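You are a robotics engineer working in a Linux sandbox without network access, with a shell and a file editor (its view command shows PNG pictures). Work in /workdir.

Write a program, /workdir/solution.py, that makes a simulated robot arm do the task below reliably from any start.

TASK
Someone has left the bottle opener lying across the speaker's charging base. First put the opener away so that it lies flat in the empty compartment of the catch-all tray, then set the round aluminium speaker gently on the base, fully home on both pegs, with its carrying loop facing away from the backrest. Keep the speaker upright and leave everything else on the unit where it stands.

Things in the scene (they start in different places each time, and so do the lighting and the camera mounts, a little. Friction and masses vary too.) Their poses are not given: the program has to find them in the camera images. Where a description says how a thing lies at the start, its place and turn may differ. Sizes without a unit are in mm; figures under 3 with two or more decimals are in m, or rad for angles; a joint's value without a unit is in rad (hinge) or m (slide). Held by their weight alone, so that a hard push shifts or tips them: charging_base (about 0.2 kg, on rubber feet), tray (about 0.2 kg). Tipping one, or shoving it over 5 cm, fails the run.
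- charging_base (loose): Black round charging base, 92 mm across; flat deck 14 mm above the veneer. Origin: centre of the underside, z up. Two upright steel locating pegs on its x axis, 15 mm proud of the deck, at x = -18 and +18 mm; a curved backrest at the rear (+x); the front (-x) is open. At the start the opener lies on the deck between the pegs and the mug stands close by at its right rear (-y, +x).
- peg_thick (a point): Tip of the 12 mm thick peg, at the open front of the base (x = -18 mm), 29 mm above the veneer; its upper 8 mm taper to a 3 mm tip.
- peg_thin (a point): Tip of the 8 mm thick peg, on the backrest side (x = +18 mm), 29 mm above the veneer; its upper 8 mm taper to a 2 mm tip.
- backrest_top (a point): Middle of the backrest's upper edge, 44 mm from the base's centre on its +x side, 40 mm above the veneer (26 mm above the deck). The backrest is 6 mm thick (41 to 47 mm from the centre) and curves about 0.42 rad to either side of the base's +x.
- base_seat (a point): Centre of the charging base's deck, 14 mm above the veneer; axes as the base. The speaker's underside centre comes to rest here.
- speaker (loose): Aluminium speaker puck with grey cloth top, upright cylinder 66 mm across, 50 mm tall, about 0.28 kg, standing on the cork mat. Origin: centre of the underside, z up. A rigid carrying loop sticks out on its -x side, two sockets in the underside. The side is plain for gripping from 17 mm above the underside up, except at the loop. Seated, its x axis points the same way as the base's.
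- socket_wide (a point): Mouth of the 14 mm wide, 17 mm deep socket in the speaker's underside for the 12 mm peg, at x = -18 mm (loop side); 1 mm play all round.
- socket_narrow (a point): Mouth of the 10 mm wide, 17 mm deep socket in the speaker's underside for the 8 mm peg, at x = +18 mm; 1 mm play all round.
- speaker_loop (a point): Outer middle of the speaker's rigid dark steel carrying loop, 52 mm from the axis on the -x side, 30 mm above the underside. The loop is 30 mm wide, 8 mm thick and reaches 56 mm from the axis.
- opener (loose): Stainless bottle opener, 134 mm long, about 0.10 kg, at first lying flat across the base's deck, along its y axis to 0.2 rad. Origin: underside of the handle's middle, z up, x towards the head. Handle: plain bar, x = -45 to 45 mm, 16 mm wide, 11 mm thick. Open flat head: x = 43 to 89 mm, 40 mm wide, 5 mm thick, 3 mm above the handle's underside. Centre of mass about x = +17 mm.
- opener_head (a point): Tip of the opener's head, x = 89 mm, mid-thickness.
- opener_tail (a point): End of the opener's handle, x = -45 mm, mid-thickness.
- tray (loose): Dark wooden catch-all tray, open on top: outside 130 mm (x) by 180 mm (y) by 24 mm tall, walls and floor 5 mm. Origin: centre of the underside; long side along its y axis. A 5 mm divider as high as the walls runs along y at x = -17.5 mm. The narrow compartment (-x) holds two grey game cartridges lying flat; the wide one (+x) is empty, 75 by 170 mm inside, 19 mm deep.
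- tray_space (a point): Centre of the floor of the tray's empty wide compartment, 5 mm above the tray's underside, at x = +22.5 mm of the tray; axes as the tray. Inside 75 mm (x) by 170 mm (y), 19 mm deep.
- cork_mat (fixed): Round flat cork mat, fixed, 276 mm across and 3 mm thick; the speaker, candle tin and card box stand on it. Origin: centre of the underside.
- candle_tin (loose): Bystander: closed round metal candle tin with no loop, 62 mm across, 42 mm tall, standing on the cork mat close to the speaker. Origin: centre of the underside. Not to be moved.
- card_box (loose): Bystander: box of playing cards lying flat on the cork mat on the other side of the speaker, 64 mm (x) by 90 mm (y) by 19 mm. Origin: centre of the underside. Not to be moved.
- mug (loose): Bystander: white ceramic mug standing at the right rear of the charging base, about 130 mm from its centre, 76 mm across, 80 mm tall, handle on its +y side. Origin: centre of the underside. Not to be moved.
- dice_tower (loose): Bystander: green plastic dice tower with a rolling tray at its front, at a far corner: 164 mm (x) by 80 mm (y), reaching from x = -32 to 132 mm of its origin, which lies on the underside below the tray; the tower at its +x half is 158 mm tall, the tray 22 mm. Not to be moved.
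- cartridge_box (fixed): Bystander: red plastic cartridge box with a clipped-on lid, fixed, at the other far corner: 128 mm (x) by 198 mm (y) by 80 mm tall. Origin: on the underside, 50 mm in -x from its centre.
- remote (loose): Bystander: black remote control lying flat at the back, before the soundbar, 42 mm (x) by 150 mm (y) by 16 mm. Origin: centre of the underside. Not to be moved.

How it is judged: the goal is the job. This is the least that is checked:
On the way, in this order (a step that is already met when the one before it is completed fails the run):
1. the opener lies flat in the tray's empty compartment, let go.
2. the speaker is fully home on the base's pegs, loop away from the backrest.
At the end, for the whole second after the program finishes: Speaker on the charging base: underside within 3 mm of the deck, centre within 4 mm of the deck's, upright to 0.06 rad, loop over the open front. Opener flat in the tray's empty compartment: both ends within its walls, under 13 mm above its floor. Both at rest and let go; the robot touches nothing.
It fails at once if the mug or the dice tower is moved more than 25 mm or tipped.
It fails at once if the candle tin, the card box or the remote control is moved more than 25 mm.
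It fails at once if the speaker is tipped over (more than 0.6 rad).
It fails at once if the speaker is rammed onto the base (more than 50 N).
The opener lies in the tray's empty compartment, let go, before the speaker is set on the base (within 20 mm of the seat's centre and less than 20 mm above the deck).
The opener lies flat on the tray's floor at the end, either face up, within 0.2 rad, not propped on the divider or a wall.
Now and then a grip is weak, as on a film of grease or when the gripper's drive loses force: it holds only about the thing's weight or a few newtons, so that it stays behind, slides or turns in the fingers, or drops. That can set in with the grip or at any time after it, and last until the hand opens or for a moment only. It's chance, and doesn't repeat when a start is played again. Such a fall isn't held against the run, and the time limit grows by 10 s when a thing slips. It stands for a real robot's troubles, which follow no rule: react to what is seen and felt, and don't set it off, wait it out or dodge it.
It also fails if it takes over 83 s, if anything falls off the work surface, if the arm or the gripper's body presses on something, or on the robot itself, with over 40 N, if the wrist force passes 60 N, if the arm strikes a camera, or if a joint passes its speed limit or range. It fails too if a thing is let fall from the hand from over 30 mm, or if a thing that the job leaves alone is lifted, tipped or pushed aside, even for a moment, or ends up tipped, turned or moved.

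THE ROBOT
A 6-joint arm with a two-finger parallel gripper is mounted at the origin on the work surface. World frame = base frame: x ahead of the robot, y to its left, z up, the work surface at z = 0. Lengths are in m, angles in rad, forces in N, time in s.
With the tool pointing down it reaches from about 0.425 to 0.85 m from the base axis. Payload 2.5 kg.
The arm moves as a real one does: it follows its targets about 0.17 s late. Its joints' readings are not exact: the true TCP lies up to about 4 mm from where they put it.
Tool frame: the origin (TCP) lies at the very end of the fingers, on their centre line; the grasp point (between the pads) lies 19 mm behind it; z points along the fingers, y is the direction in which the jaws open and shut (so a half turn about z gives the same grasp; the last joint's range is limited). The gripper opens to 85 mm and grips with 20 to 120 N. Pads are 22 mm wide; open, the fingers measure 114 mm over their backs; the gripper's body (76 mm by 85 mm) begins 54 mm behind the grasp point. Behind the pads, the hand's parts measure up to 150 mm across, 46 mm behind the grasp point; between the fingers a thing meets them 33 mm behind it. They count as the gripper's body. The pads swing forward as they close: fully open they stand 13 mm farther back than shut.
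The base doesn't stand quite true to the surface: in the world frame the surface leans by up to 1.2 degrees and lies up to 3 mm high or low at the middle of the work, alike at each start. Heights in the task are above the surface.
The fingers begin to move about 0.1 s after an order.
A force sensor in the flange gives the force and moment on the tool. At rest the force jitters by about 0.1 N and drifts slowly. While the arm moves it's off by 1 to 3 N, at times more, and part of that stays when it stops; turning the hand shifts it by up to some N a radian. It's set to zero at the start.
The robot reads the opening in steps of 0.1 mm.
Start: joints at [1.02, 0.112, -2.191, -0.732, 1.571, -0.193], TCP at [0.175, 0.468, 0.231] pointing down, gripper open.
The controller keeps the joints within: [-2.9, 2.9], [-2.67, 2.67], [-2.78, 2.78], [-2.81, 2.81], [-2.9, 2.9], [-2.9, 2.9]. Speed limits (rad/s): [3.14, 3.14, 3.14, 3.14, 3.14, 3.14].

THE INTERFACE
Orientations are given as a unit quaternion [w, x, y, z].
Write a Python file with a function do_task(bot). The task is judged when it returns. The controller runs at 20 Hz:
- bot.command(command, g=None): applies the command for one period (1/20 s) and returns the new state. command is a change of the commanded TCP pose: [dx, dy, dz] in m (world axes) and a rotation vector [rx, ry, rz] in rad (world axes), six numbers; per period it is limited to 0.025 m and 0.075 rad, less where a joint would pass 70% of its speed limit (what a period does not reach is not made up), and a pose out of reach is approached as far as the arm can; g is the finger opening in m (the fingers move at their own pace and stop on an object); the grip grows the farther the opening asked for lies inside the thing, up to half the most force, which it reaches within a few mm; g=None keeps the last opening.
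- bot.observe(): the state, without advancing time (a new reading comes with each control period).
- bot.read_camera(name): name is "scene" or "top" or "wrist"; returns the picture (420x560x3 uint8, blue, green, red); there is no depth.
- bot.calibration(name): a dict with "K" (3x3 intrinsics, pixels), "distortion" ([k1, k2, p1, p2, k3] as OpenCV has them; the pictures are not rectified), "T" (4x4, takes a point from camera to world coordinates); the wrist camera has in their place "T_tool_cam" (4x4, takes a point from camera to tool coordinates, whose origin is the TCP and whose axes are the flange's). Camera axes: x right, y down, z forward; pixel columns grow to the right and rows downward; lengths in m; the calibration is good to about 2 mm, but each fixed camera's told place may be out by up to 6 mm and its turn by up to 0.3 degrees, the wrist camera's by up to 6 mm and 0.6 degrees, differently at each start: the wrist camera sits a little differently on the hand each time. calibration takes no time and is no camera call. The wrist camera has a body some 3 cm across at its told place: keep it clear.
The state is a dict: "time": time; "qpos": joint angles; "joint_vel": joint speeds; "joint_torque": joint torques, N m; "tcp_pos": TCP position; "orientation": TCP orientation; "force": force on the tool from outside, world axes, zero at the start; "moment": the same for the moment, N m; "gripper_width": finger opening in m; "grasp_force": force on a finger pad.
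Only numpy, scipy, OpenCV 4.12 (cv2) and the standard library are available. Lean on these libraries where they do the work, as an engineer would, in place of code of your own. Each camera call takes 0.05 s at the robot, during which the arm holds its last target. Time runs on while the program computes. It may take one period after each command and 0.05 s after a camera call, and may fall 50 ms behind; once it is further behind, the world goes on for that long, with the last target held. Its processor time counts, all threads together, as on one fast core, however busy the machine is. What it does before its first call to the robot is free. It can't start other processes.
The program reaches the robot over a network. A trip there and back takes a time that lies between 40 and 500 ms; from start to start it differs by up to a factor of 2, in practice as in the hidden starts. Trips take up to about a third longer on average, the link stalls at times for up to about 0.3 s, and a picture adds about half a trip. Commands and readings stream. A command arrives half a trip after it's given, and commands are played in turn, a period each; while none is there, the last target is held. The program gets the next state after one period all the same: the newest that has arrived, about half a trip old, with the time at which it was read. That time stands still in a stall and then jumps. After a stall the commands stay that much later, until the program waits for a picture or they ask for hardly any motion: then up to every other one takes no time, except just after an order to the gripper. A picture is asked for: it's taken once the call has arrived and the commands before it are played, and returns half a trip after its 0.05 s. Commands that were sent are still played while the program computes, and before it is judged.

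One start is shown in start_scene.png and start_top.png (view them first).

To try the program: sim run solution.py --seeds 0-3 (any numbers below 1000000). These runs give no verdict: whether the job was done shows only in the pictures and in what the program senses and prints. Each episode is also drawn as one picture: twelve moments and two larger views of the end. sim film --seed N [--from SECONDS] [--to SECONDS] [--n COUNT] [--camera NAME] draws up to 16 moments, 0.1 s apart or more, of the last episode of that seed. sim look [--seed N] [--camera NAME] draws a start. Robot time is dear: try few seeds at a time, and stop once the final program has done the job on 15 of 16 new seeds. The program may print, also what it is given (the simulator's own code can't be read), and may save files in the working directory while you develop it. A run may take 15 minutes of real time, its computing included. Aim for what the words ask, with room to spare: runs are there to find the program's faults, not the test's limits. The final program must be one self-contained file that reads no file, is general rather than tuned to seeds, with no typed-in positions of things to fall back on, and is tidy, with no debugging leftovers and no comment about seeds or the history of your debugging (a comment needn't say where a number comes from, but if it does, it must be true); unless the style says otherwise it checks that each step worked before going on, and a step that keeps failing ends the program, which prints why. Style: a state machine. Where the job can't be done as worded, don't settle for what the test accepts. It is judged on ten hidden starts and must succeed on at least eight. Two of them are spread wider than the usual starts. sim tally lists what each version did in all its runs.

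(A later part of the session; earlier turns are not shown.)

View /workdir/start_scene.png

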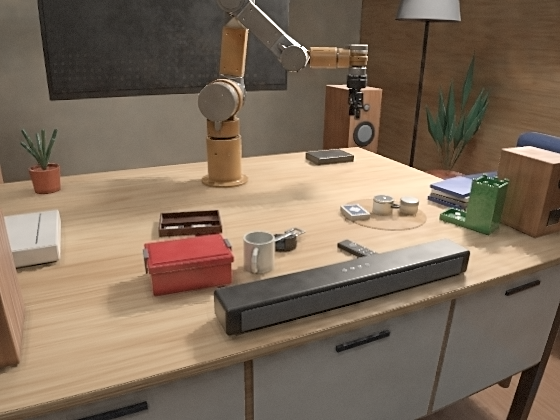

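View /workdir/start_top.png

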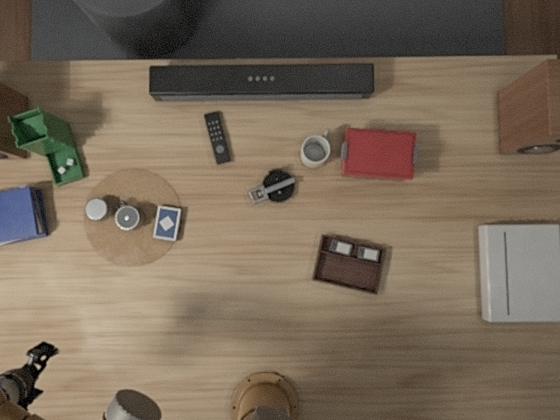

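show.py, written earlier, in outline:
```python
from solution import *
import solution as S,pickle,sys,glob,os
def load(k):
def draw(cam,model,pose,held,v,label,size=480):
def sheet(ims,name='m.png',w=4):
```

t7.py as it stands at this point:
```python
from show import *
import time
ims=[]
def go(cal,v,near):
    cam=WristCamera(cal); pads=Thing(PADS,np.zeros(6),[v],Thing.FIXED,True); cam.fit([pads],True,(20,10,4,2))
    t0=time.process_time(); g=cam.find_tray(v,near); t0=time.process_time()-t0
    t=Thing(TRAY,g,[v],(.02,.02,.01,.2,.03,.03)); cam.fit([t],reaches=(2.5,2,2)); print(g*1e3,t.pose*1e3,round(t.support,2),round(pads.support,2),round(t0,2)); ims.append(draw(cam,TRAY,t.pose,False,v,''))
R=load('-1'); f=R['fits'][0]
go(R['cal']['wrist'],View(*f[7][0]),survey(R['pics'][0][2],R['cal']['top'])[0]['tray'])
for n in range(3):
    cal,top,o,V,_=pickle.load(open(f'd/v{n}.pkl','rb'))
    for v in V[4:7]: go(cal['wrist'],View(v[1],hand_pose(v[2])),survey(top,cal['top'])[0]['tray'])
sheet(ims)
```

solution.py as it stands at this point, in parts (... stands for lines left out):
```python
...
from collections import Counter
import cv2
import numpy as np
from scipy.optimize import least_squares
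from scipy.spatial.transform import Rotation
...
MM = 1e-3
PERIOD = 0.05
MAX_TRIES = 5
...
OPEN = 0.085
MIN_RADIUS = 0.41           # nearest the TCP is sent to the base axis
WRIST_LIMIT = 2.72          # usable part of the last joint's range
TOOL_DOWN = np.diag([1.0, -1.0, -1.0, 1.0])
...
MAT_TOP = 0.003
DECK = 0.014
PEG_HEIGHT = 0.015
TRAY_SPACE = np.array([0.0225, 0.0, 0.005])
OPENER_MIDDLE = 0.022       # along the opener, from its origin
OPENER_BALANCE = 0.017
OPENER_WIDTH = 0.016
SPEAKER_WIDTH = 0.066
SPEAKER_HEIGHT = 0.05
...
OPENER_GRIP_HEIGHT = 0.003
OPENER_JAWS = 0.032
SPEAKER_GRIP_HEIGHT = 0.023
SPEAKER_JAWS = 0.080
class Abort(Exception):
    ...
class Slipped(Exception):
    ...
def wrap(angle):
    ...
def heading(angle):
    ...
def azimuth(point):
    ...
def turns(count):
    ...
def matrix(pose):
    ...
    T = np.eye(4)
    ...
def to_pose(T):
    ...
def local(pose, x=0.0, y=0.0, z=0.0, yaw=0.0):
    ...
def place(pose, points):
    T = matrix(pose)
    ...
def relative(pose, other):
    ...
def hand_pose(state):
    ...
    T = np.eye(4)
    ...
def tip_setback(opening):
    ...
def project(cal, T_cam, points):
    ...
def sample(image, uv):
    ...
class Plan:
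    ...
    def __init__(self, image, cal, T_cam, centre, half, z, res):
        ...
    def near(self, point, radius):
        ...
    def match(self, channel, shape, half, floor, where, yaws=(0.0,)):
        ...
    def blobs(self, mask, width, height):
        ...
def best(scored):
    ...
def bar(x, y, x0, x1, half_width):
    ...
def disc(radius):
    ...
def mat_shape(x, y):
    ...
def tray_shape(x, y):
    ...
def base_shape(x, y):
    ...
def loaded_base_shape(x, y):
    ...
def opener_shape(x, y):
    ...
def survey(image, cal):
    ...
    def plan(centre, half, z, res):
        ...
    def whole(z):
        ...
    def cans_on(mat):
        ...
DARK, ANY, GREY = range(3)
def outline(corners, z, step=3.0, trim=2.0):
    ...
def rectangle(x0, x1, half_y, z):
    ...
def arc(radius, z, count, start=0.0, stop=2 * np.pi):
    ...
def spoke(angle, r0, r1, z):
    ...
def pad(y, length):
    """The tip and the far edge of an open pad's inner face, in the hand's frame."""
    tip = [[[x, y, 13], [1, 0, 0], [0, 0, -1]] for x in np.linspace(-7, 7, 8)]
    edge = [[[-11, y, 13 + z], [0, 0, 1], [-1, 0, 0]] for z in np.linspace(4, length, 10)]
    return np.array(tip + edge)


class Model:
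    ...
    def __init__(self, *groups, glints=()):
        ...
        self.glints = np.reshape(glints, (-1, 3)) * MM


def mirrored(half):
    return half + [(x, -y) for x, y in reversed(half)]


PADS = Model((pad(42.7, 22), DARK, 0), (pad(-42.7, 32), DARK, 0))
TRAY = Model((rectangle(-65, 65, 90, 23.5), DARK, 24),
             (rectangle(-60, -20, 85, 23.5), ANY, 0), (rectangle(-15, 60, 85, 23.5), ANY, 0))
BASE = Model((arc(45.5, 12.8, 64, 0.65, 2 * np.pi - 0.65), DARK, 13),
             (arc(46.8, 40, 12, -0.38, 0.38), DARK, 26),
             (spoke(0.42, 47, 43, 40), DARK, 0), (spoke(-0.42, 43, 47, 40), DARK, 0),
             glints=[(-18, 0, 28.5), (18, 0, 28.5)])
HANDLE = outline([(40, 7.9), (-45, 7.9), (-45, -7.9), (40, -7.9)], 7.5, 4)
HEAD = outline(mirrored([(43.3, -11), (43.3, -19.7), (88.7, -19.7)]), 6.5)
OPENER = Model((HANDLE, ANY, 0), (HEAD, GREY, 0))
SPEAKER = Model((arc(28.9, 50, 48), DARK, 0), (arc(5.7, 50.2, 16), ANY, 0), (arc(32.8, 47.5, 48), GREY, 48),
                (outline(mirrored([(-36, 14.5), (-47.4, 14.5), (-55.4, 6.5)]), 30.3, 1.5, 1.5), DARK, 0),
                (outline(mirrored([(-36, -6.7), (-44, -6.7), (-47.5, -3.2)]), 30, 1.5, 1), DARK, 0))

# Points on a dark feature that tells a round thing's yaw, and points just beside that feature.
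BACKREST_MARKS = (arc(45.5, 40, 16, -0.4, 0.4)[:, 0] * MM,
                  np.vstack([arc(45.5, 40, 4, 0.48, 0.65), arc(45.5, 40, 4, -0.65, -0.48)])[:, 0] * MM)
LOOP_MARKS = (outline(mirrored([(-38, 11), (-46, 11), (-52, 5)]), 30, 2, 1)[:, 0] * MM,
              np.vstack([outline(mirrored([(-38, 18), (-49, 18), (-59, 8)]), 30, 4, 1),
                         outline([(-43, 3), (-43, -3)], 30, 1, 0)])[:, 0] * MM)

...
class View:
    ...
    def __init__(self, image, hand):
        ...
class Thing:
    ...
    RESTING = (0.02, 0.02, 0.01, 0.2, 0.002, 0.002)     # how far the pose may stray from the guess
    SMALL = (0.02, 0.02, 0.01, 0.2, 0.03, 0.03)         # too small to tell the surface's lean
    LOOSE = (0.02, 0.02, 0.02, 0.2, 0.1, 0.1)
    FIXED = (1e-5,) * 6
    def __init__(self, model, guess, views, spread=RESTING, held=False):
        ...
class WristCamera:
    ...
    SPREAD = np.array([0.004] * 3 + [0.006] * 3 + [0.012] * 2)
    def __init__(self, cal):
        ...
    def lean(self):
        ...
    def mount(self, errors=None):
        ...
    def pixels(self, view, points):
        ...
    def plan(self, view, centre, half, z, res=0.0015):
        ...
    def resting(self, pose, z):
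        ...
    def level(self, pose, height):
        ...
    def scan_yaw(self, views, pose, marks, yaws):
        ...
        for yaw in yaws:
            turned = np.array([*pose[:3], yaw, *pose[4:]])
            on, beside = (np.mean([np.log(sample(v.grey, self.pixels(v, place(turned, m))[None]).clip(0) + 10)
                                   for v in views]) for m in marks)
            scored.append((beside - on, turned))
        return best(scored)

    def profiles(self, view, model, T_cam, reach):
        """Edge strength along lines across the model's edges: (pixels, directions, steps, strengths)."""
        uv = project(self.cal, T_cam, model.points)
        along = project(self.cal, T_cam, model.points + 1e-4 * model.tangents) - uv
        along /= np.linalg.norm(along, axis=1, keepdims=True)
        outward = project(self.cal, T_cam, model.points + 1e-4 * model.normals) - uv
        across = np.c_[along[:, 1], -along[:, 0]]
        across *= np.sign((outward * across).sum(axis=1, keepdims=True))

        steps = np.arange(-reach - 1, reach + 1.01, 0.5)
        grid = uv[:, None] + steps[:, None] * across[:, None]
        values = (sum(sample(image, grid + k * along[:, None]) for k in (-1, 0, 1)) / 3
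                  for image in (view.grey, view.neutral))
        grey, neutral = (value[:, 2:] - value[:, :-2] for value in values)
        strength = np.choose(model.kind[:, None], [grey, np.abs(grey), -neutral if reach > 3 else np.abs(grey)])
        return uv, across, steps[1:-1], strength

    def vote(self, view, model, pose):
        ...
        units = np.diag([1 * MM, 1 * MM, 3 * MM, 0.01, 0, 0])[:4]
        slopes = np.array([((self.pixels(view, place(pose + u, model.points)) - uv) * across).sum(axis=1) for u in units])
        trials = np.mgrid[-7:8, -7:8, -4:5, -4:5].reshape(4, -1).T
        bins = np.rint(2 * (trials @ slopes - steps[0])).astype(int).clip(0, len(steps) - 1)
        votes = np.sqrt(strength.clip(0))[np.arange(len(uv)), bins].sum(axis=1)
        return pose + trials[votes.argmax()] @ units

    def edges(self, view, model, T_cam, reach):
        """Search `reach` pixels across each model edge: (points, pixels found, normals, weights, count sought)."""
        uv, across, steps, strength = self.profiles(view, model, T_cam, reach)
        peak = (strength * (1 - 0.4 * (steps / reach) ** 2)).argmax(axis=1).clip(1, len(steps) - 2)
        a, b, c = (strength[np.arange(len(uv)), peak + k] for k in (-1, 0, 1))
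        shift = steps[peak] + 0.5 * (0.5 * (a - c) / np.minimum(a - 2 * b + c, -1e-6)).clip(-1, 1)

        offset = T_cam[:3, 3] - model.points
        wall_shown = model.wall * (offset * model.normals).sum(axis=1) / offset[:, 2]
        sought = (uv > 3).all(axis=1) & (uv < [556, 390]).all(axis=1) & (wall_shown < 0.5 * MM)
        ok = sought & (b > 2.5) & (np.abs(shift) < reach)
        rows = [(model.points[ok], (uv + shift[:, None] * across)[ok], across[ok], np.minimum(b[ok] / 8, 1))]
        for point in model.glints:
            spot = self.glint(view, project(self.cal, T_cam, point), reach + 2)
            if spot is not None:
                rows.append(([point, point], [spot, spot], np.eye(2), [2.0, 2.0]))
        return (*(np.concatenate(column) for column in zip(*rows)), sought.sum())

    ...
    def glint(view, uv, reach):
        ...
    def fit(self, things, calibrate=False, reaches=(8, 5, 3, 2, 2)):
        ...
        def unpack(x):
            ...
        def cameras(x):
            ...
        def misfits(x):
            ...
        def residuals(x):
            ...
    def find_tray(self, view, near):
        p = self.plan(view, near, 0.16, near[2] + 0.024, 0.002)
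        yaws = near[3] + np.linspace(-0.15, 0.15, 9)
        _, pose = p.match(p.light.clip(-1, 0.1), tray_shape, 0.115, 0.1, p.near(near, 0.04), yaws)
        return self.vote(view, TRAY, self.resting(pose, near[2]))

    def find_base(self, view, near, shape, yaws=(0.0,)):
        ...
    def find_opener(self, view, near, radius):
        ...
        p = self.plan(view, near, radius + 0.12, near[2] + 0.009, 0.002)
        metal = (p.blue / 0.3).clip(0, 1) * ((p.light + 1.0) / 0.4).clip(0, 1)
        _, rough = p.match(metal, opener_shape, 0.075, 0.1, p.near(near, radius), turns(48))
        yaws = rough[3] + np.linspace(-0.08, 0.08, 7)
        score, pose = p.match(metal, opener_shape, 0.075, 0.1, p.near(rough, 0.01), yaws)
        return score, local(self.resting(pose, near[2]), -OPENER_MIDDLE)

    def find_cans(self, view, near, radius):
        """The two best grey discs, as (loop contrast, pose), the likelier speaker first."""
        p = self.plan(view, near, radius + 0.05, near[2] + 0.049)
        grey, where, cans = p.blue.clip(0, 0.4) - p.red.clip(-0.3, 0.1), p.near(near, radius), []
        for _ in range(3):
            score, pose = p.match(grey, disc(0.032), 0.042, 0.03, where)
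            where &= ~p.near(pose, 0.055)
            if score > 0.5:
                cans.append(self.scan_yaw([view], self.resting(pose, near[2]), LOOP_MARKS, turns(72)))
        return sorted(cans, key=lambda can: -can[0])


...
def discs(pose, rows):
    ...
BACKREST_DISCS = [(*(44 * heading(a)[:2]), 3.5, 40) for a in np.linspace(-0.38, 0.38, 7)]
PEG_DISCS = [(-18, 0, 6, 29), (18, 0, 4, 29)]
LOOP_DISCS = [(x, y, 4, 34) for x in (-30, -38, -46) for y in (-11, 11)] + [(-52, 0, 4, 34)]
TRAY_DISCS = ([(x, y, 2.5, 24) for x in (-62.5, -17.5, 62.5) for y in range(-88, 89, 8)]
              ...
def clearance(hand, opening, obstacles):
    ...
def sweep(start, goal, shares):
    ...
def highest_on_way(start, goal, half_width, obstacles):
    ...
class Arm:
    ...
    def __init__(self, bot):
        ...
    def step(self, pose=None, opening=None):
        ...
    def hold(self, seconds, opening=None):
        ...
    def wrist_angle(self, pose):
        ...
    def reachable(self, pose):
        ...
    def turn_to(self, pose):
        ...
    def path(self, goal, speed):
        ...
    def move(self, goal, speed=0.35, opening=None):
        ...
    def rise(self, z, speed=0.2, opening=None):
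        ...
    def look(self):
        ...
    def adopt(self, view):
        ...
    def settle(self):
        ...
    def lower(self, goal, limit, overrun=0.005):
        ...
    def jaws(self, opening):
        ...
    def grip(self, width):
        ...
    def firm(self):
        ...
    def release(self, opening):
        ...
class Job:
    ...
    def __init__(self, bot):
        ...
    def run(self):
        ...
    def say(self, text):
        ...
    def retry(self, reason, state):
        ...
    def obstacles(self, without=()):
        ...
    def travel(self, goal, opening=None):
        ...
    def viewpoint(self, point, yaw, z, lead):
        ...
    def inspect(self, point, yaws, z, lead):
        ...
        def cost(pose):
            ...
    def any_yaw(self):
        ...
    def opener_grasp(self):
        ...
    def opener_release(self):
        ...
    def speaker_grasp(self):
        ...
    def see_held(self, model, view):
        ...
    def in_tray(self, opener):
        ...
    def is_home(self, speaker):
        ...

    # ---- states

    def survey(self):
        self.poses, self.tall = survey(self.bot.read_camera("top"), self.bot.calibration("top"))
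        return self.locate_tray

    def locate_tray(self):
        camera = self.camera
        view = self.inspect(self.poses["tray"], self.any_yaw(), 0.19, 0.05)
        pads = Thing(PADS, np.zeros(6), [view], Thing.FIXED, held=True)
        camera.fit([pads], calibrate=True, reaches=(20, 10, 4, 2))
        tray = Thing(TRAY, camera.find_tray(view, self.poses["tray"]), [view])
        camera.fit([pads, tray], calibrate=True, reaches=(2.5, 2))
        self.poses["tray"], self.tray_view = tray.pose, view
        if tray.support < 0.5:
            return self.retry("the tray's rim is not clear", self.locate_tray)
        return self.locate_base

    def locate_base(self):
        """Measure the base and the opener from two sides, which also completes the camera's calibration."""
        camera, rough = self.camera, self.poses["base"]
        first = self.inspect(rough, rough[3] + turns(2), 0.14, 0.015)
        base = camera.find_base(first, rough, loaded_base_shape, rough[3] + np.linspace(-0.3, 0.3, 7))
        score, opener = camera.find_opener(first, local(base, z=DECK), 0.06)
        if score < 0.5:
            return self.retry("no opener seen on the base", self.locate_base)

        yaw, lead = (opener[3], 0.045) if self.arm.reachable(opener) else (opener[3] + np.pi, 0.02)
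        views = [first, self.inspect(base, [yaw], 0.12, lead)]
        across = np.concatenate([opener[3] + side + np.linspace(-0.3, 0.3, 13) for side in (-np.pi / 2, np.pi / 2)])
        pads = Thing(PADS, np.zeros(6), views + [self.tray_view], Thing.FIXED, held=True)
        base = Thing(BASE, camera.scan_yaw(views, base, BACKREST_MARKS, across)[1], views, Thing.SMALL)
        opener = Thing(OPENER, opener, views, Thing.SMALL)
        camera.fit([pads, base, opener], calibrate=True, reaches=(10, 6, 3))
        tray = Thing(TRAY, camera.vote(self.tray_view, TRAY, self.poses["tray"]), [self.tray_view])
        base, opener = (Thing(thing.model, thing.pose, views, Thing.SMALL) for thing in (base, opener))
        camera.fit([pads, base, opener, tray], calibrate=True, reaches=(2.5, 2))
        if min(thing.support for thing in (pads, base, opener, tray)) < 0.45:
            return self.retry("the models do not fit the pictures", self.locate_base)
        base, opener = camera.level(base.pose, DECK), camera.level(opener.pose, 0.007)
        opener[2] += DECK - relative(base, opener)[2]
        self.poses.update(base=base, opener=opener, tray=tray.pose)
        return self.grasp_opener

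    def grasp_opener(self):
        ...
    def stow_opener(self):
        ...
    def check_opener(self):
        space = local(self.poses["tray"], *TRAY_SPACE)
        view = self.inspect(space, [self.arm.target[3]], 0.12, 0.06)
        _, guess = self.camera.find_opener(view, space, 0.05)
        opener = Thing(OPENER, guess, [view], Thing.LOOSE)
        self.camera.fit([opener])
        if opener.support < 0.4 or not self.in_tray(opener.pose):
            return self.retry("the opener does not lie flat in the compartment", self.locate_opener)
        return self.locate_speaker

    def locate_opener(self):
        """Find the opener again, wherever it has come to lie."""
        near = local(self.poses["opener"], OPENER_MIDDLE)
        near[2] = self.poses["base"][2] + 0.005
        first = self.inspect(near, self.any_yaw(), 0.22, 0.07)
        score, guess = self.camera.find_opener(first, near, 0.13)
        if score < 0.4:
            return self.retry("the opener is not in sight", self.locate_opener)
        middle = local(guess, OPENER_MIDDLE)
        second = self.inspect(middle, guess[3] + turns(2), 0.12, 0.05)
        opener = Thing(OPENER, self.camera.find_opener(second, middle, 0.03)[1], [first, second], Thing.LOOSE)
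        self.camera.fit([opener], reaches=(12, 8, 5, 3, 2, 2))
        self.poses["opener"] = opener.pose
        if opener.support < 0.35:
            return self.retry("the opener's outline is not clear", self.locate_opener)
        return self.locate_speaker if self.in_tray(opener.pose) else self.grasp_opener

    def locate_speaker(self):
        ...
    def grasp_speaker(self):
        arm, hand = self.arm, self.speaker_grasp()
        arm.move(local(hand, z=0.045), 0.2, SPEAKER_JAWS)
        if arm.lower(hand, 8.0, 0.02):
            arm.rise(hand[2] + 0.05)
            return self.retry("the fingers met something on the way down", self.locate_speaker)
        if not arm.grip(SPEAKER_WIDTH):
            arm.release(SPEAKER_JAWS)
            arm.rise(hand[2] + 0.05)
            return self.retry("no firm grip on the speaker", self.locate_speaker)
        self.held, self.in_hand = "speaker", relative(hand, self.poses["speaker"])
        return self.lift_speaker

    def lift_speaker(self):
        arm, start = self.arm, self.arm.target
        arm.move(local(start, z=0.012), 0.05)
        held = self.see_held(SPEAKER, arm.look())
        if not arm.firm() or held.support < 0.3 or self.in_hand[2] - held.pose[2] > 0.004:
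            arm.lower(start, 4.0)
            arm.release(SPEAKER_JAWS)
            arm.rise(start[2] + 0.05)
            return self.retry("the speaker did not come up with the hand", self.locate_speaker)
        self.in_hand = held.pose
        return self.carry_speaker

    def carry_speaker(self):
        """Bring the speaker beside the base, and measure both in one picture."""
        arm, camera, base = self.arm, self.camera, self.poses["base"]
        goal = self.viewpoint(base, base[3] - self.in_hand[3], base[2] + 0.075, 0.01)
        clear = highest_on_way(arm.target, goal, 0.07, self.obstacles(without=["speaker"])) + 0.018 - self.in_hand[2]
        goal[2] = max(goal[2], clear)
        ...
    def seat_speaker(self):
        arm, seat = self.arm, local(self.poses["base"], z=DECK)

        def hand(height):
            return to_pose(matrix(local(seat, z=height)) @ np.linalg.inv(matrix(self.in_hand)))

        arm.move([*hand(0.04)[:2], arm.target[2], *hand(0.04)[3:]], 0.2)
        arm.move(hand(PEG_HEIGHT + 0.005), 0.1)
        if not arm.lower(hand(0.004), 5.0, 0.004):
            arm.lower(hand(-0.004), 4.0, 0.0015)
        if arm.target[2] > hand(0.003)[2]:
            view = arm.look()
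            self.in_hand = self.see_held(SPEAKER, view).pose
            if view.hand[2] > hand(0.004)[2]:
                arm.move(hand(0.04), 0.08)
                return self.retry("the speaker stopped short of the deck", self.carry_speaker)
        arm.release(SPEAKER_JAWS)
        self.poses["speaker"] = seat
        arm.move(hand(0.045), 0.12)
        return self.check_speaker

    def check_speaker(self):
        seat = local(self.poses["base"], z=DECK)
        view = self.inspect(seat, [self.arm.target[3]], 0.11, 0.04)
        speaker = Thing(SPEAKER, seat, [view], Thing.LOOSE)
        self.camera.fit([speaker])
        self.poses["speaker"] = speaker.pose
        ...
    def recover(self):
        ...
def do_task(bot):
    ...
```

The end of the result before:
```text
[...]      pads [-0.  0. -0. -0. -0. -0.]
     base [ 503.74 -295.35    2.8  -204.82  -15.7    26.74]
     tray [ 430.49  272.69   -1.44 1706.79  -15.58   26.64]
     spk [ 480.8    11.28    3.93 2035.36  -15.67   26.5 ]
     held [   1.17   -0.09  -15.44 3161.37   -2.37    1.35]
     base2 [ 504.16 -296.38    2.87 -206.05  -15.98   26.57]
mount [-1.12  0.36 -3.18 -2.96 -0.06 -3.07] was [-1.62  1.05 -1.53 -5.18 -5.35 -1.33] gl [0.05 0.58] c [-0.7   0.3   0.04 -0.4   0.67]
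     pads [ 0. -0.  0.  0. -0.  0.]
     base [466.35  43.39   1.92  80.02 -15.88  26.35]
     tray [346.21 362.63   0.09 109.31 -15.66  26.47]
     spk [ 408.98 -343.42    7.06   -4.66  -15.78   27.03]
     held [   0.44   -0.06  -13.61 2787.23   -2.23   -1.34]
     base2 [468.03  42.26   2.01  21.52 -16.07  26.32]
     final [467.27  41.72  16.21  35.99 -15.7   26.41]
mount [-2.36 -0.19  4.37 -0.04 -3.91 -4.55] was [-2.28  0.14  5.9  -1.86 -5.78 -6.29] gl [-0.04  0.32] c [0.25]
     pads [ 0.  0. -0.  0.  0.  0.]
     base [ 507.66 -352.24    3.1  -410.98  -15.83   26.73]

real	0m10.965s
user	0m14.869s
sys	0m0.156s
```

```bash
cd /workdir; sed -i 's|x\[NS+2\]/.5,|x[NS+2]/.001,|' gold.py; OMP_NUM_THREADS=2 python3 gold.py | grep -v "^     "
```

```text
('PADS', 0) [-0.17  0.17 -0.43]
('PADS', 1) [-0.91 -0.02  0.  ]
('TRAY', 0) [-0.24  0.12 -0.  ]
('TRAY', 1) [ 0.28 -0.12 -0.  ]
('BASE', 0) [-0.48 -1.08  0.  ]
('BASE', 1) [-0.4  -0.29 -0.  ]
('BASE', 2) [-0.42 -0.77  0.  ]
('BASE', 9) [-0.   -1.22  0.  ]
('SPEAKER', 0) [-0.15  0.48 -0.  ]
('SPEAKER', 1) [ 0.01  0.96 -0.  ]
('SPEAKER', 2) [-0.71  1.23 -0.  ]
('SPEAKER', 3) [-0.47  0.21 -0.  ]
('SPEAKER', 4) [ 0.22  0.34 -0.29]
lean [-14.88  25.93] focal% -4.30455894984768e-06
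mount [ 2.22  2.49 -2.03 -7.15 -2.32 -4.51] was [  1.86   3.47  -1.09 -11.12  -5.37  -2.4 ] gl [-0.03  0.52] c [-0.13  0.21  0.64 -0.65  0.55]
mount [ 1.26 -3.27 -1.12 -4.52 -2.11  0.51] was [ 1.51 -3.57 -0.12 -3.38 -1.92 -3.48] gl [0.55 0.08] c [ 0.52  0.57  0.41 -0.77  0.41]
mount [3.83 0.49 0.3  5.32 0.28 3.8 ] was [ 3.76  0.89  1.29  3.54 -1.54  3.07] gl [0.08 0.44] c [ 0.03  0.31 -0.19  0.25]
mount [-0.99  0.3  -2.66 -2.66 -0.57 -3.32] was [-1.62  1.05 -1.53 -5.18 -5.35 -1.33] gl [0.06 0.59] c [-0.71  0.32  0.   -0.48  0.66]
mount [-2.26 -0.24  4.94  0.3  -4.64 -4.66] was [-2.28  0.14  5.9  -1.86 -5.78 -6.29] gl [-0.04  0.32] c [0.23]
```

```bash
cd /workdir; python3 - <<'E'
s=open('solution.py').read()
def rep(a,b):
    global s
    assert s.count(a)==1,(s.count(a),a)
    s=s.replace(a,b)
a=s.index("PADS = Model"); b=s.index("# Points on a dark feature")
s=s[:a]+'''# Sizes are those at which the edges show in the pictures, a little inside the bevelled outlines.
PADS = Model((pad(42.3, 22), DARK, 0), (pad(-42.3, 32), DARK, 0))
TRAY = Model((rectangle(-64.8, 64.8, 89.8, 23.6), ANY, 24), (rectangle(-60.3, -19.7, 85.3, 23.4), ANY, 0),
             (rectangle(-15.3, 60.3, 85.3, 23.4), ANY, 0), (rectangle(-15, 60, 85, 5), ANY, 0))
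BASE_OUTLINE = [(arc(45, 11.7, 64, 0.65, 2 * np.pi - 0.65), DARK, 13), (arc(46.4, 39.7, 12, -0.38, 0.38), DARK, 26),
                (spoke(0.411, 47, 43, 39.2), DARK, 0), (spoke(-0.411, 43, 47, 39.2), DARK, 0)]
CONTACTS = [(arc(2.7, 14.3, 12) + [[0, y, 0], [0, 0, 0], [0, 0, 0]], ANY, 0) for y in (-8, 0, 8)]
PEG_TIPS = [(-18, 0, 27.3), (18, 0, 27.3)]
BASE = Model(*BASE_OUTLINE, glints=PEG_TIPS)
BARE_BASE = Model(*BASE_OUTLINE, *CONTACTS, glints=PEG_TIPS)
OPENER = Model((outline([(40, 7.9), (-45, 7.9), (-45, -7.9), (40, -7.9)], 7.5, 4), ANY, 0),
               (outline(mirrored([(43.3, -11), (43.3, -19.7), (88.7, -19.7)]), 6.5), GREY, 0))
SPEAKER = Model((arc(28.75, 50.5, 48), DARK, 0), (arc(5.7, 51.2, 24), ANY, 0), (arc(32.1, 48.7, 48), GREY, 48),
                (outline(mirrored([(-36, 14), (-47.5, 14), (-55.2, 6.3)]), 30.5, 1.5, 1.5), DARK, 0),
                (outline(mirrored([(-36, -6.5), (-44.2, -6.5), (-47.6, -3.1)]), 30.3, 1.5, 1), DARK, 0))

'''+s[b:]
rep("[[[x, y, 13], [1","[[[x, y, 13.3], [1"); rep("[[[-11, y, 13 + z]","[[[-10.1, y, 13.3 + z]")
rep("[2.0, 2.0]","[1.0, 1.0]")
a=s.index("    def vote("); b=s.index("    def edges(")
s=s[:a]+'''    def vote(self, view, model, pose, axes, held=False):
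        """(score, pose) that most edges agree on, for models whose edges lie close together.

        `axes` maps each pose component to be varied to its (step, steps either way).
        """
        camera = self.mount() if held else matrix(view.hand) @ self.mount()
        uv, across, steps, strength = self.profiles(view, model, np.linalg.inv(matrix(pose)) @ camera, 18)
        units = np.array([np.eye(6)[axis] * step for axis, (step, _) in axes.items()])
        counts = np.array([count for _, count in axes.values()])
        slopes = [((project(self.cal, camera, place(pose + u, model.points)) - uv) * across).sum(axis=1) for u in units]
        trials = np.indices(2 * counts + 1).reshape(len(axes), -1).T - counts
        bins = np.rint(2 * (trials @ slopes - steps[0])).astype(int).clip(0, len(steps) - 1)
        votes = np.sqrt(strength.clip(0, 25))[np.arange(len(uv)), bins].mean(axis=1)
        votes *= 1 - 0.04 * ((trials / counts) ** 2).sum(axis=1)
        return votes.max(), pose + trials[votes.argmax()] @ units

'''+s[b:]
rep("-neutral if reach > 3 else np.abs(grey)]","-neutral if by_colour else np.abs(grey)]")
rep("def profiles(self, view, model, T_cam, reach):","def profiles(self, view, model, T_cam, reach, by_colour=False):")
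rep("self.profiles(view, model, T_cam, reach)","self.profiles(view, model, T_cam, reach, by_colour=reach > 3)")
rep("return self.vote(view, TRAY, self.resting(pose, near[2]))","""axes = {0: (MM, 7), 1: (MM, 7), 2: (3 * MM, 3), 3: (0.01, 4)}
        return self.vote(view, TRAY, self.resting(pose, near[2]), axes)[1]""")
rep("""        tray = Thing(TRAY, camera.vote(self.tray_view, TRAY, self.poses["tray"]), [self.tray_view])""",
"""        tray = Thing(TRAY, camera.find_tray(self.tray_view, self.poses["tray"]), [self.tray_view])""")
rep('''    def find_cans(''','''    def find_held_speaker(self, view, expected):
        """The speaker in the hand; it may have slid down the pads, or swung or turned a little."""
        axes = {0: (0.5 * MM, 6), 1: (0.5 * MM, 1), 2: (0.6 * MM, 5), 3: (0.02, 3), 5: (0.03, 2)}
        guesses = [expected - [0, 0, slide, 0, 0, 0] for slide in np.arange(0, 0.021, 0.005)]
        _, pose = best([self.vote(view, SPEAKER, guess, axes, held=True) for guess in guesses])
        speaker = Thing(SPEAKER, pose, [view], (0.002, 0.001, 0.002, 0.05, 0.001, 0.002), held=True)
        self.fit([speaker], reaches=(2.5, 2))
        return speaker

    def find_cans(''')
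open('solution.py','w').write(s)
E
cat > t9.py <<'E'
from show import *
import time
ims=[];ims2=[]
for k in sorted(glob.glob('d/r*.pkl'))[2:]:
    R=load(k); F=R['fits']; cam=WristCamera(R['cal']['wrist']); get=lambda n,t:[f for f in F if f[1]==n and f[0]==t]
    V=lambda f:[View(*v) for v in f[7]]
    tv=V(get('TRAY','locate_tray')[0])[0]; near=survey(R['pics'][0][2],R['cal']['top'])[0]['tray']
    pads=Thing(PADS,np.zeros(6),[tv],Thing.FIXED,True); cam.fit([pads],True,(20,10,4,2))
    t0=time.process_time(); tray=Thing(TRAY,cam.find_tray(tv,near),[tv]); t0=time.process_time()-t0; cam.fit([pads,tray],True,(2.5,2)); print(k,'tray',tray.pose*1e3,round(tray.support,2),round(t0,2),cam.errors*1e3)
    fb,fo=get('BASE','locate_base')[0],get('OPENER','locate_base')[0]; views=V(fb)
    pads=Thing(PADS,np.zeros(6),views+[tv],Thing.FIXED,True); b=Thing(BASE,fb[2],views,Thing.SMALL); o=Thing(OPENER,fo[2],views,Thing.SMALL)
    cam.fit([pads,b,o],True,(10,6,3)); tray=Thing(TRAY,cam.find_tray(tv,tray.pose),[tv]); b,o=(Thing(t.model,t.pose,views,Thing.SMALL) for t in(b,o))
    cam.fit([pads,b,o,tray],True,(2.5,2)); print('  err',cam.errors*1e3); print('  tray',tray.pose*1e3,'\n  base',b.pose*1e3,'op',o.pose*1e3)
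    ims.append(draw(cam,TRAY,tray.pose,False,tv,''))
    if get('SPEAKER','locate_speaker'):
        f=get('SPEAKER','locate_speaker')[0]; t=Thing(SPEAKER,f[2],V(f),Thing.LOOSE); cam.fit([t],reaches=(12,8,5,3,2,2)); print('  spk',t.pose*1e3,round(t.support,2))
        exp=get('SPEAKER','lift_speaker')[0][2]
        for f in [f for f in F if f[1]=='SPEAKER' and f[5]][:4]:
            for dz in(0,0.012):
                t0=time.process_time(); t=cam.find_held_speaker(V(f)[0],exp+[0,0,dz,0,0,0]); print('  held',t.pose*1e3,round(t.support,2),round(time.process_time()-t0,2))
            ims2.append(draw(cam,SPEAKER,t.pose,True,t.views[0],''))
        f=get('BASE','carry_speaker')[0]; t=Thing(BARE_BASE,cam.level(np.r_[f[2][:2],b.pose[2],f[2][3:]],0),V(f),(0.02,0.02,0.001,0.2,0.001,0.001)); cam.fit([t]); print('  base2',t.pose*1e3,round(t.support,2)); ims.append(draw(cam,BARE_BASE,t.pose,False,t.views[0],''))
        for f in get('SPEAKER','check_speaker'):
            t=Thing(SPEAKER,f[2],V(f),Thing.LOOSE); cam.fit([t]); print('  final',t.pose*1e3,round(t.support,2))
sheet(ims+ims2[:11],w=5)
E
OMP_NUM_THREADS=1 python3 t9.py; OMP_NUM_THREADS=1 python3 - <<'E'
from show import *
for n in range(3):
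    cal,top,o,V,_=pickle.load(open(f'd/v{n}.pkl','rb'))
    for v in V[4:7]:
        v=View(v[1],hand_pose(v[2])); cam=WristCamera(cal['wrist']); pads=Thing(PADS,np.zeros(6),[v],Thing.FIXED,True); cam.fit([pads],True,(20,10,4,2))
        t=Thing(TRAY,cam.find_tray(v,survey(top,cal['top'])[0]['tray']),[v]); cam.fit([pads,t],True,(2.5,2)); print(t.pose*1e3,round(t.support,2))
E
```

View /workdir/m.png

```text
d/r23586_19394.pkl tray [ 434.4  231.2   -1.2 5691.    -5.5   13.9] 0.85 0.07 [ 2.2  2.3 -1.7 -4.6 -3.  -2.7 -5.4 13.5]
  err [ 2.   2.9 -1.9 -8.8 -4.3 -2.5 -5.6 10.2]
  tray [ 435.2  231.1   -1.5 5691.1   -5.8   10.5] 
  base [544.5 -72.6   0.3 367.8 -27.1  29.9] op [ 543.   -70.6   11.1 2015.9   -9.4   -8.8]
  spk [ 447.7 -252.     4.8 1617.7  -18.    10.2] 0.95
  held [   0.2    0.2  -14.7 3139.3    0.2   28.3] 0.79 0.13
  held [   0.2    0.2  -14.7 3139.3    0.2   28.3] 0.79 0.12
  held [   0.3    0.4  -14.4 3138.    -0.    29.4] 0.74 0.12
  held [   1.5    0.3  -14.8 3145.7   -0.2    1.2] 0.73 0.11
  base2 [543.3 -75.1   1.6 373.4  -5.8  10.3] 0.97
  final [544.5 -75.2  15.7 356.4 -20.2  22.7] 0.9
d/r23728_7516.pkl tray [ 484.3  340.6   -3.8 4872.8  -15.7   12.8] 0.83 0.04 [  1.1  -3.5  -0.8  -3.4  -4.6  -1.4 -15.2  12.4]
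  err [  1.6  -3.8  -1.   -1.6  -0.8  -2.  -10.9  18. ]
  tray [ 479.   339.5   -2.5 4871.9  -11.1   18.6] 
  base [ 565.9  -24.7    0.6 -307.1  -18.1   33.3] op [ 568.5  -19.6   11.6 1195.2  -45.1   17.8]
  spk [ 366.  -382.9    7.4 1439.5  -18.2   13.3] 0.92
  held [    1.5     0.2   -14.9 -2774.3    -0.2    -0.2] 0.86 0.12
  held [    1.5     0.2   -15.  -2774.4    -0.2    -0.2] 0.86 0.13
  held [    1.3     0.2   -15.1 -2771.4    -0.      0.2] 0.8 0.14
  held [    1.3     0.2   -15.1 -2771.4    -0.      0.2] 0.8 0.13
  held [    1.3     0.1   -15.2 -2766.9    -0.1     0.7] 0.66 0.13
  held [    1.3     0.1   -15.2 -2766.9    -0.1     0.7] 0.66 0.13
  base2 [ 566.8  -25.4    1.2 -301.   -10.9   18.1] 0.89
  final [ 566.8  -25.6   15.2 -358.1  -29.    28.7] 0.89
d/r23738_936517.pkl tray [346.5 362.9  -0.7 110.9  -5.3  12.9] 0.81 0.04 [-1.2  0.6 -2.5 -3.5 -2.4 -1.1 -5.1 12.5]
  err [-1.4  0.6 -2.4 -2.9 -3.4 -0.6 -4.7 10.2]
  tray [346.5 363.1  -0.7 111.5  -4.8  10.6] 
  base [466.2  43.5   1.1  72.  -30.7  34. ] op [ 466.8   49.9   13.  1589.9  -29.5  -40.6]
  spk [ 408.4 -343.     5.9    3.5   -7.3   39.8] 0.91
  held [   1.7    0.2  -14.2 2792.7   -0.1  -29.1] 0.68 0.12
  held [   1.6    0.2  -14.2 2792.4   -0.1  -29.1] 0.68 0.12
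  held [   1.6    0.2  -14.2 2789.    -0.1  -29.3] 0.68 0.13
  held [   1.6    0.2  -14.2 2788.6   -0.1  -29.2] 0.68 0.12
  held [   1.7    0.2  -13.9 2784.    -0.   -30.5] 0.69 0.13
  held [   1.7    0.1  -14.  2784.     0.   -30.8] 0.68 0.13
  base2 [468.1  42.    2.3  32.2  -4.8  10.3] 0.93
  final [467.4  41.4  17.3  40.7 -21.   19.6] 0.85
d/r23743_195518.pkl tray [ 431.3  272.9   -2.2 1707.6    4.5   13.1] 0.94 0.04 [ 3.9  0.9  0.2  1.3 -0.3  3.5  4.4 12.7]
  err [ 3.8  0.4  0.4  5.9 -0.3  3.4  5.2 15.9]
  tray [ 430.4  273.2   -1.9 1707.7    5.4   16.3] 
  base [ 503.6 -295.3    2.4 -211.6  -19.9   37.1] op [ 504.4 -291.    13.7 1510.1    9.2   33.9]
  spk [ 481.6   11.5    3.6 2028.5  -10.5   12. ] 0.91
  held [   1.3    0.1  -15.5 3157.6   -0.1    0.2] 0.77 0.13
  held [   1.3    0.1  -15.5 3157.6   -0.1    0.2] 0.77 0.13
  held [   1.4    0.   -15.1 3160.4   -0.2    1. ] 0.73 0.13
  held [   1.4    0.   -15.1 3160.4   -0.2    1. ] 0.73 0.13
  held [   1.6    0.   -15.  3159.6   -0.2    1.1] 0.69 0.12
  held [   1.6    0.   -15.  3159.6   -0.2    1.1] 0.69 0.12
  held [   1.4    0.   -15.1 3159.7   -0.2    0.9] 0.72 0.12
  held [   1.4    0.   -15.1 3159.7   -0.2    0.9] 0.72 0.13
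  base2 [ 504.1 -296.3    3.2 -182.3    5.1   16. ] 0.94
d/r23754_731519.pkl tray [ 519.3  309.7   -3.5 4303.6  -12.5    7.2] 0.79 0.04 [ -1.9   0.3   4.6  -2.9  -1.9  -3.  -12.2   7. ]
  err [ -2.3  -0.2   5.    0.3  -4.9  -4.7 -12.3   9. ]
  tray [ 518.9  310.5   -3.3 4302.2  -12.5    9.2] 
  base [ 507.6 -352.1    3.2 -408.1  -12.    29.3] op [ 511.8 -342.7   15.9 1277.5  -27.9   16.9]
[ 434.6  231.5   -2.2 5689.2   -9.3   10. ] 0.79
[ 434.8  231.9   -2.9 5684.9   -0.7   14.1] 0.88
[ 435.2  230.5   -2.1 5693.4  -11.3   18.3] 0.79
[ 620.7 -105.    -3.2 4760.5  -10.3    8.8] 0.84
[ 621.5 -102.9   -3.5 4755.4   -6.9   23.8] 0.83
[ 621.9 -104.7   -3.5 4766.2  -12.9    7.8] 0.78
[ 375.4  345.8   -1.  2625.5    4.1    8.9] 0.77
[ 375.3  345.1   -1.5 2622.7  -12.7   11.7] 0.85
[ 373.5  341.5   -2.7 2628.    -8.6   13.5] 0.81
```

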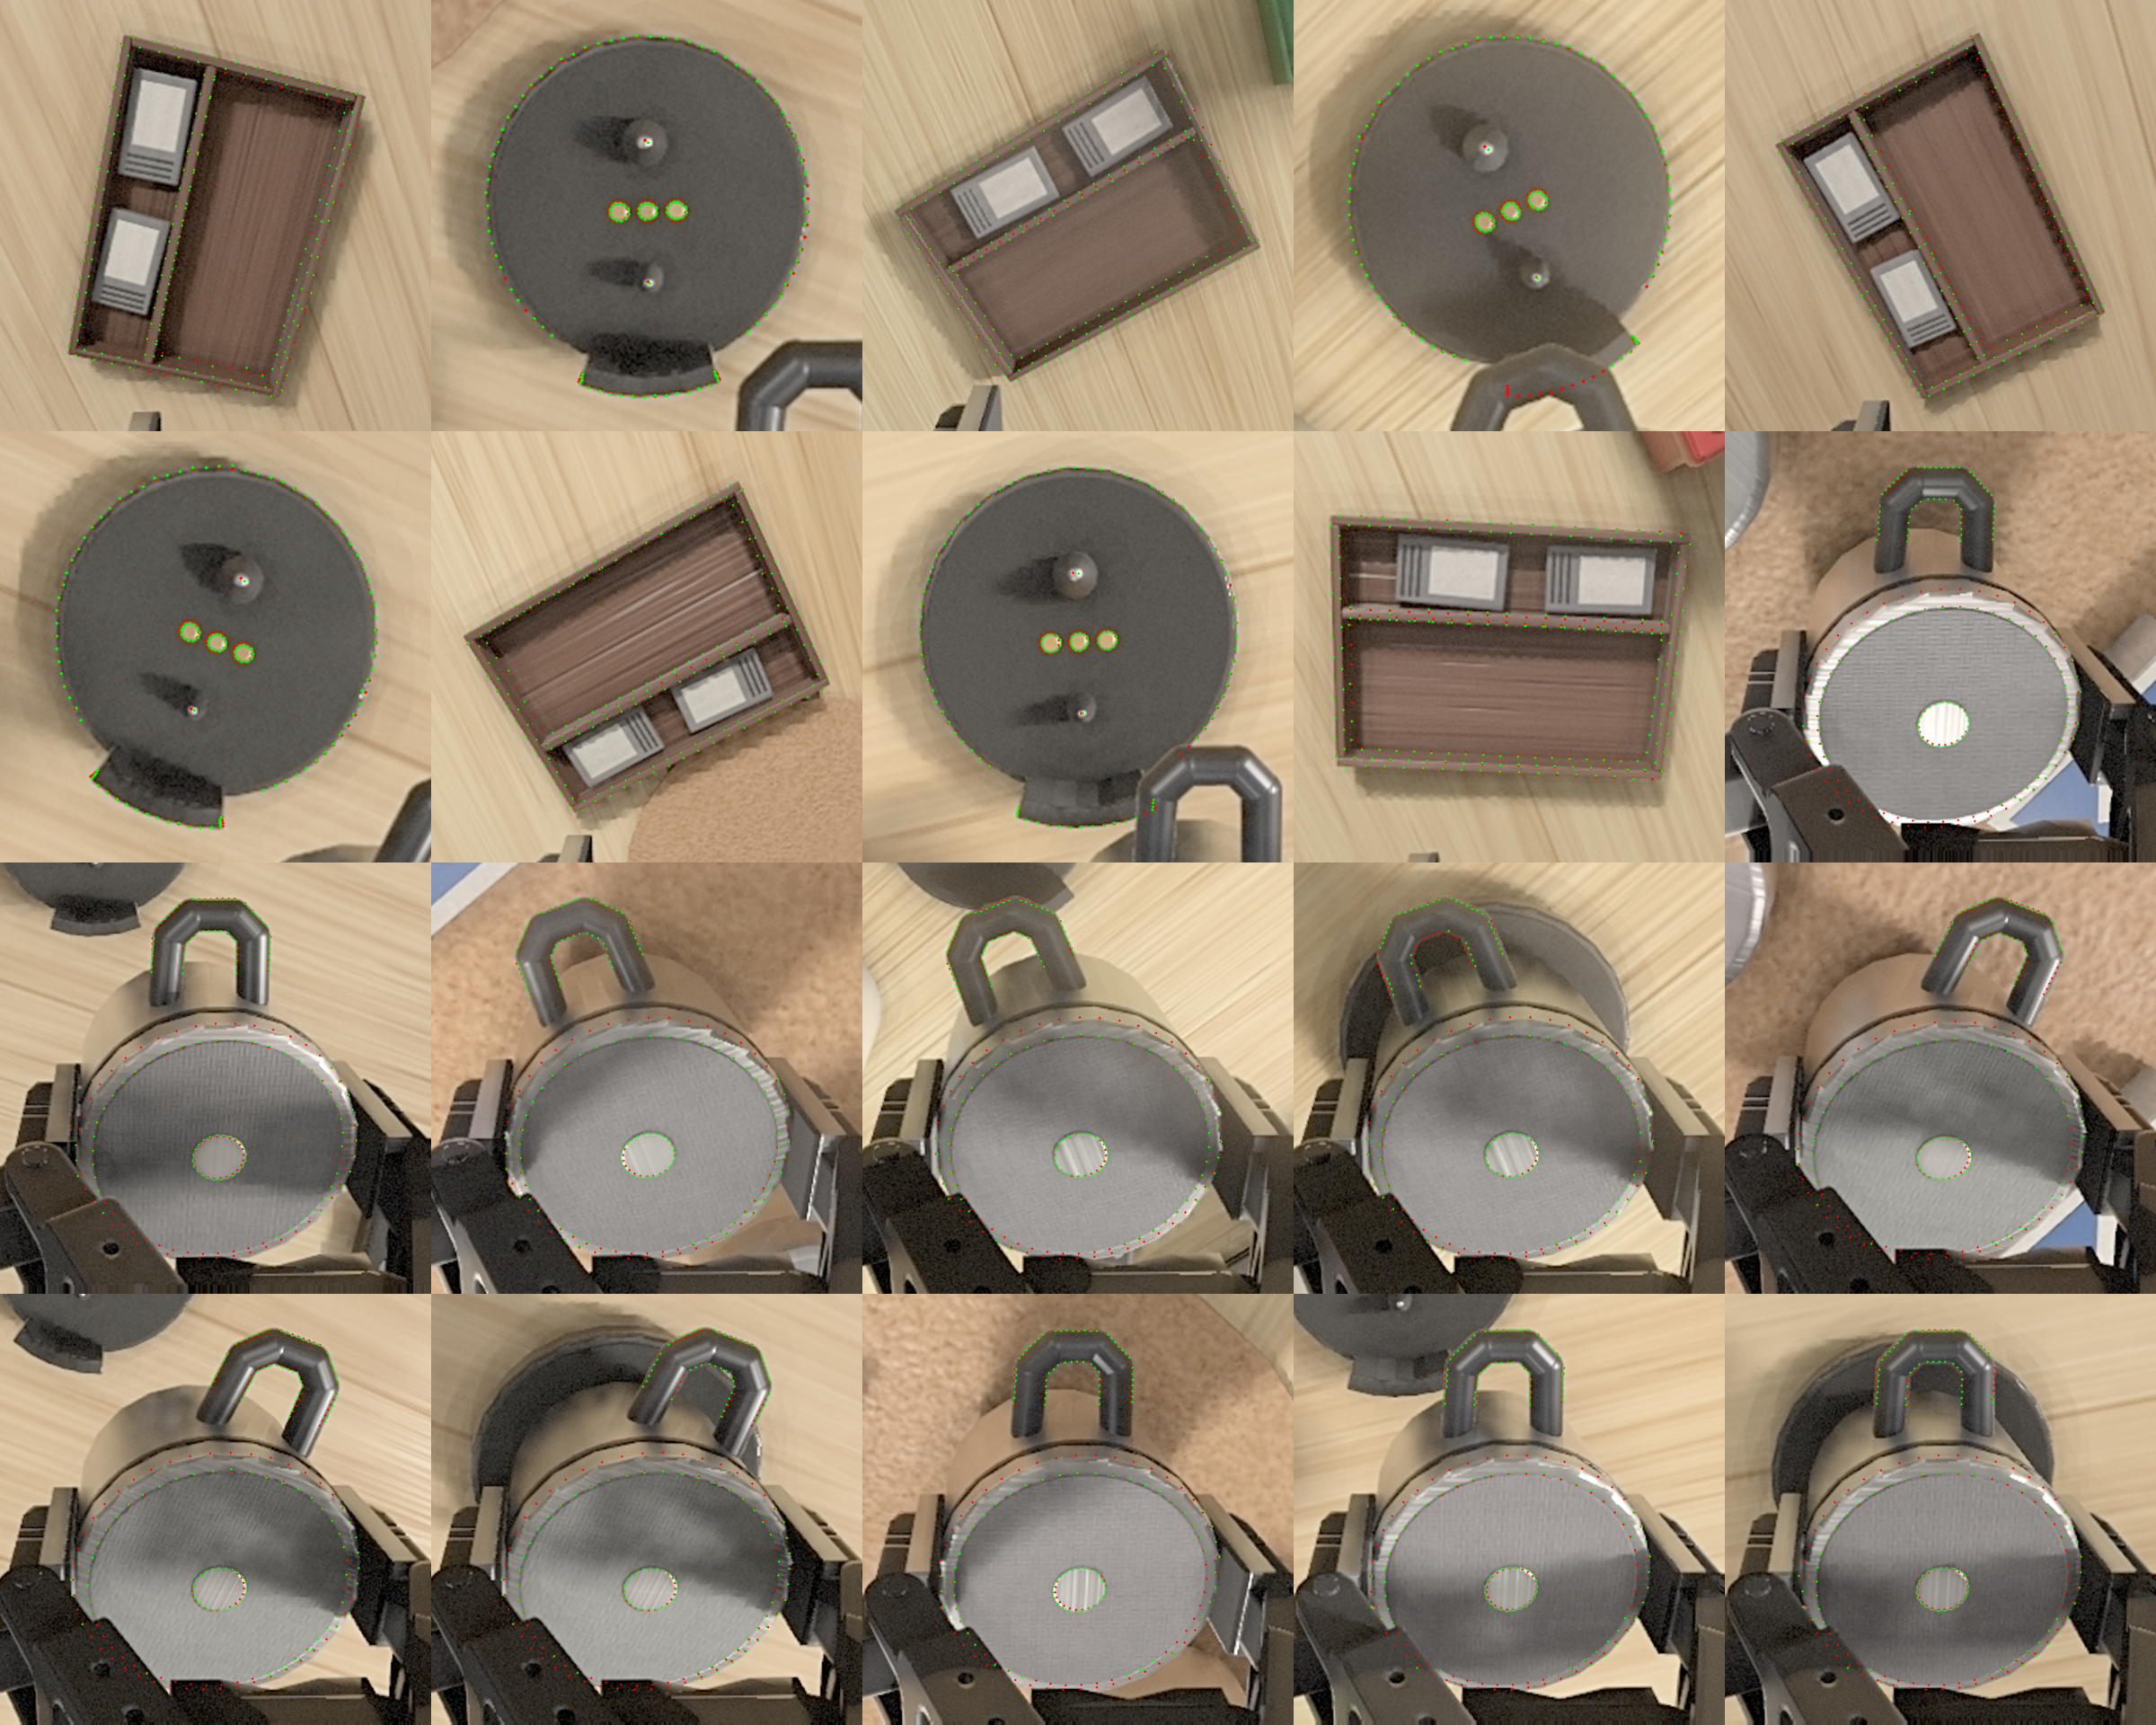

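```bash
cd /workdir; cat > t10.py <<'E'
from show import *
C=[];SP=[]
for k in sorted(glob.glob('d/r*.pkl'))[2:]:
    R=load(k); o=survey(R['pics'][0][2],R['cal']['top'])[0]
    C.append((R['cal']['wrist'],View(*R['fits'][0][7][0]),o['tray']))
    for f in R['fits']:
        if f[1]=='SPEAKER' and not f[5]: SP.append((f[0],R['cal']['wrist'],f[9],View(*f[7][0]),o['speaker'] if 'loc' in f[0] else f[4],f[4]))
for n in range(3):
    cal,top,o,V,_=pickle.load(open(f'd/v{n}.pkl','rb'))
    for v in V[4:7]: C.append((cal['wrist'],View(v[1],hand_pose(v[2])),survey(top,cal['top'])[0]['tray']))
for tag,cal,e,v,near,true in SP:
    cam=WristCamera(cal); cam.errors=e; print(tag,[(round(float(c),2),round(float(np.linalg.norm((p-true)[:2]))*1e3),round(float(wrap(p[3]-true[3])),2)) for c,p in cam.find_cans(v,near,0.13)])
rng=np.random.default_rng(0)
for outer in(ANY,DARK):
  S.TRAY.kind[:len(rectangle(-64.8,64.8,89.8,0))]=outer
  print(outer)
  for cal,v,near in C:
    cam=WristCamera(cal); pads=Thing(PADS,np.zeros(6),[v],Thing.FIXED,True); cam.fit([pads],True,(20,10,4,2)); P=[]
    for i in range(8):
        cam.errors[6:]=[-.008,.012]*np.array(i%2); P.append(cam.find_tray(v,near+rng.normal(size=6)*[.004,.004,.003,.04,0,0]))
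    P=np.array(P)[:,:3]*1e3; print(np.median(P,0),np.abs(P-np.median(P,0)).max(0))
E
OMP_NUM_THREADS=1 python3 t10.py
```

```text
locate_speaker [(0.45, 0, 0.03), (0.32, 90, -1.1), (0.26, 90, -2.15)]
check_speaker [(0.44, 2, 0.16), (0.21, 129, 2.69)]
locate_speaker [(0.39, 2, 0.06), (0.28, 86, -2.65), (0.09, 98, -1.69)]
check_speaker [(0.65, 129, -1.91), (0.16, 2, -0.17), (0.05, 129, 0.44)]
locate_speaker [(0.68, 3, 0.08), (0.32, 101, 0.34), (0.19, 88, -2.27)]
check_speaker [(0.53, 2, 0.04)]
locate_speaker [(0.48, 2, 0.08), (0.19, 112, -1.58)]
1
[434.1 231.1  -0.6] [0.6 0.7 3. ]
[483.1 340.3  -1.3] [4.3 0.7 1.2]
[346.4 362.6  -0.2] [0.6 0.6 1.5]
[431.2 272.6  -2.2] [0.4 0.8 1.7]
[519.2 309.2  -2.4] [0.4 0.6 2.1]
[434.2 231.2  -1.4] [1.  0.4 1.4]
[434.8 231.8  -2.4] [0.7 1.7 4.1]
[434.9 230.1  -1.3] [0.6 0.4 1.9]
[ 620.4 -105.4   -2.8] [0.5 0.5 1.5]
[ 621.3 -103.3   -3.5] [4.5 4.1 6.7]
[ 621.9 -104.8   -2.8] [0.3 0.7 1.8]
[375.5 345.7  -1.4] [0.4 0.5 2.5]
[375.1 344.6  -0.7] [0.5 0.6 2.4]
[374.9 343.7  -2.6] [2.3 3.1 2. ]
0
[433.9 230.8  -0.3] [0.7 0.4 1.5]
[482.6 340.3  -2. ] [ 3.9  4.1 10.5]
[346.4 362.4  -0.4] [0.6 4.6 2.7]
[430.9 272.7  -2.3] [0.4 0.3 2.1]
[520.7 308.6   1.9] [1.5 0.8 5.8]
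[434.3 231.   -1.1] [0.6 0.6 1.7]
[434.7 231.5  -1.7] [0.9 0.8 1.8]
[434.9 229.9  -2.6] [3.5 2.3 2.4]
[ 621.3 -105.4   -1.4] [1.  0.3 1.8]
[ 621.3 -103.6   -2.4] [0.5 0.9 1.4]
[ 621.7 -104.9   -3.2] [0.3 0.7 1.6]
[375.2 345.4   0.1] [0.5 0.8 2.2]
[375.1 344.6  -1. ] [0.6 0.6 1.3]
[373.7 344.9  -1.5] [3.  3.4 6.2]
```

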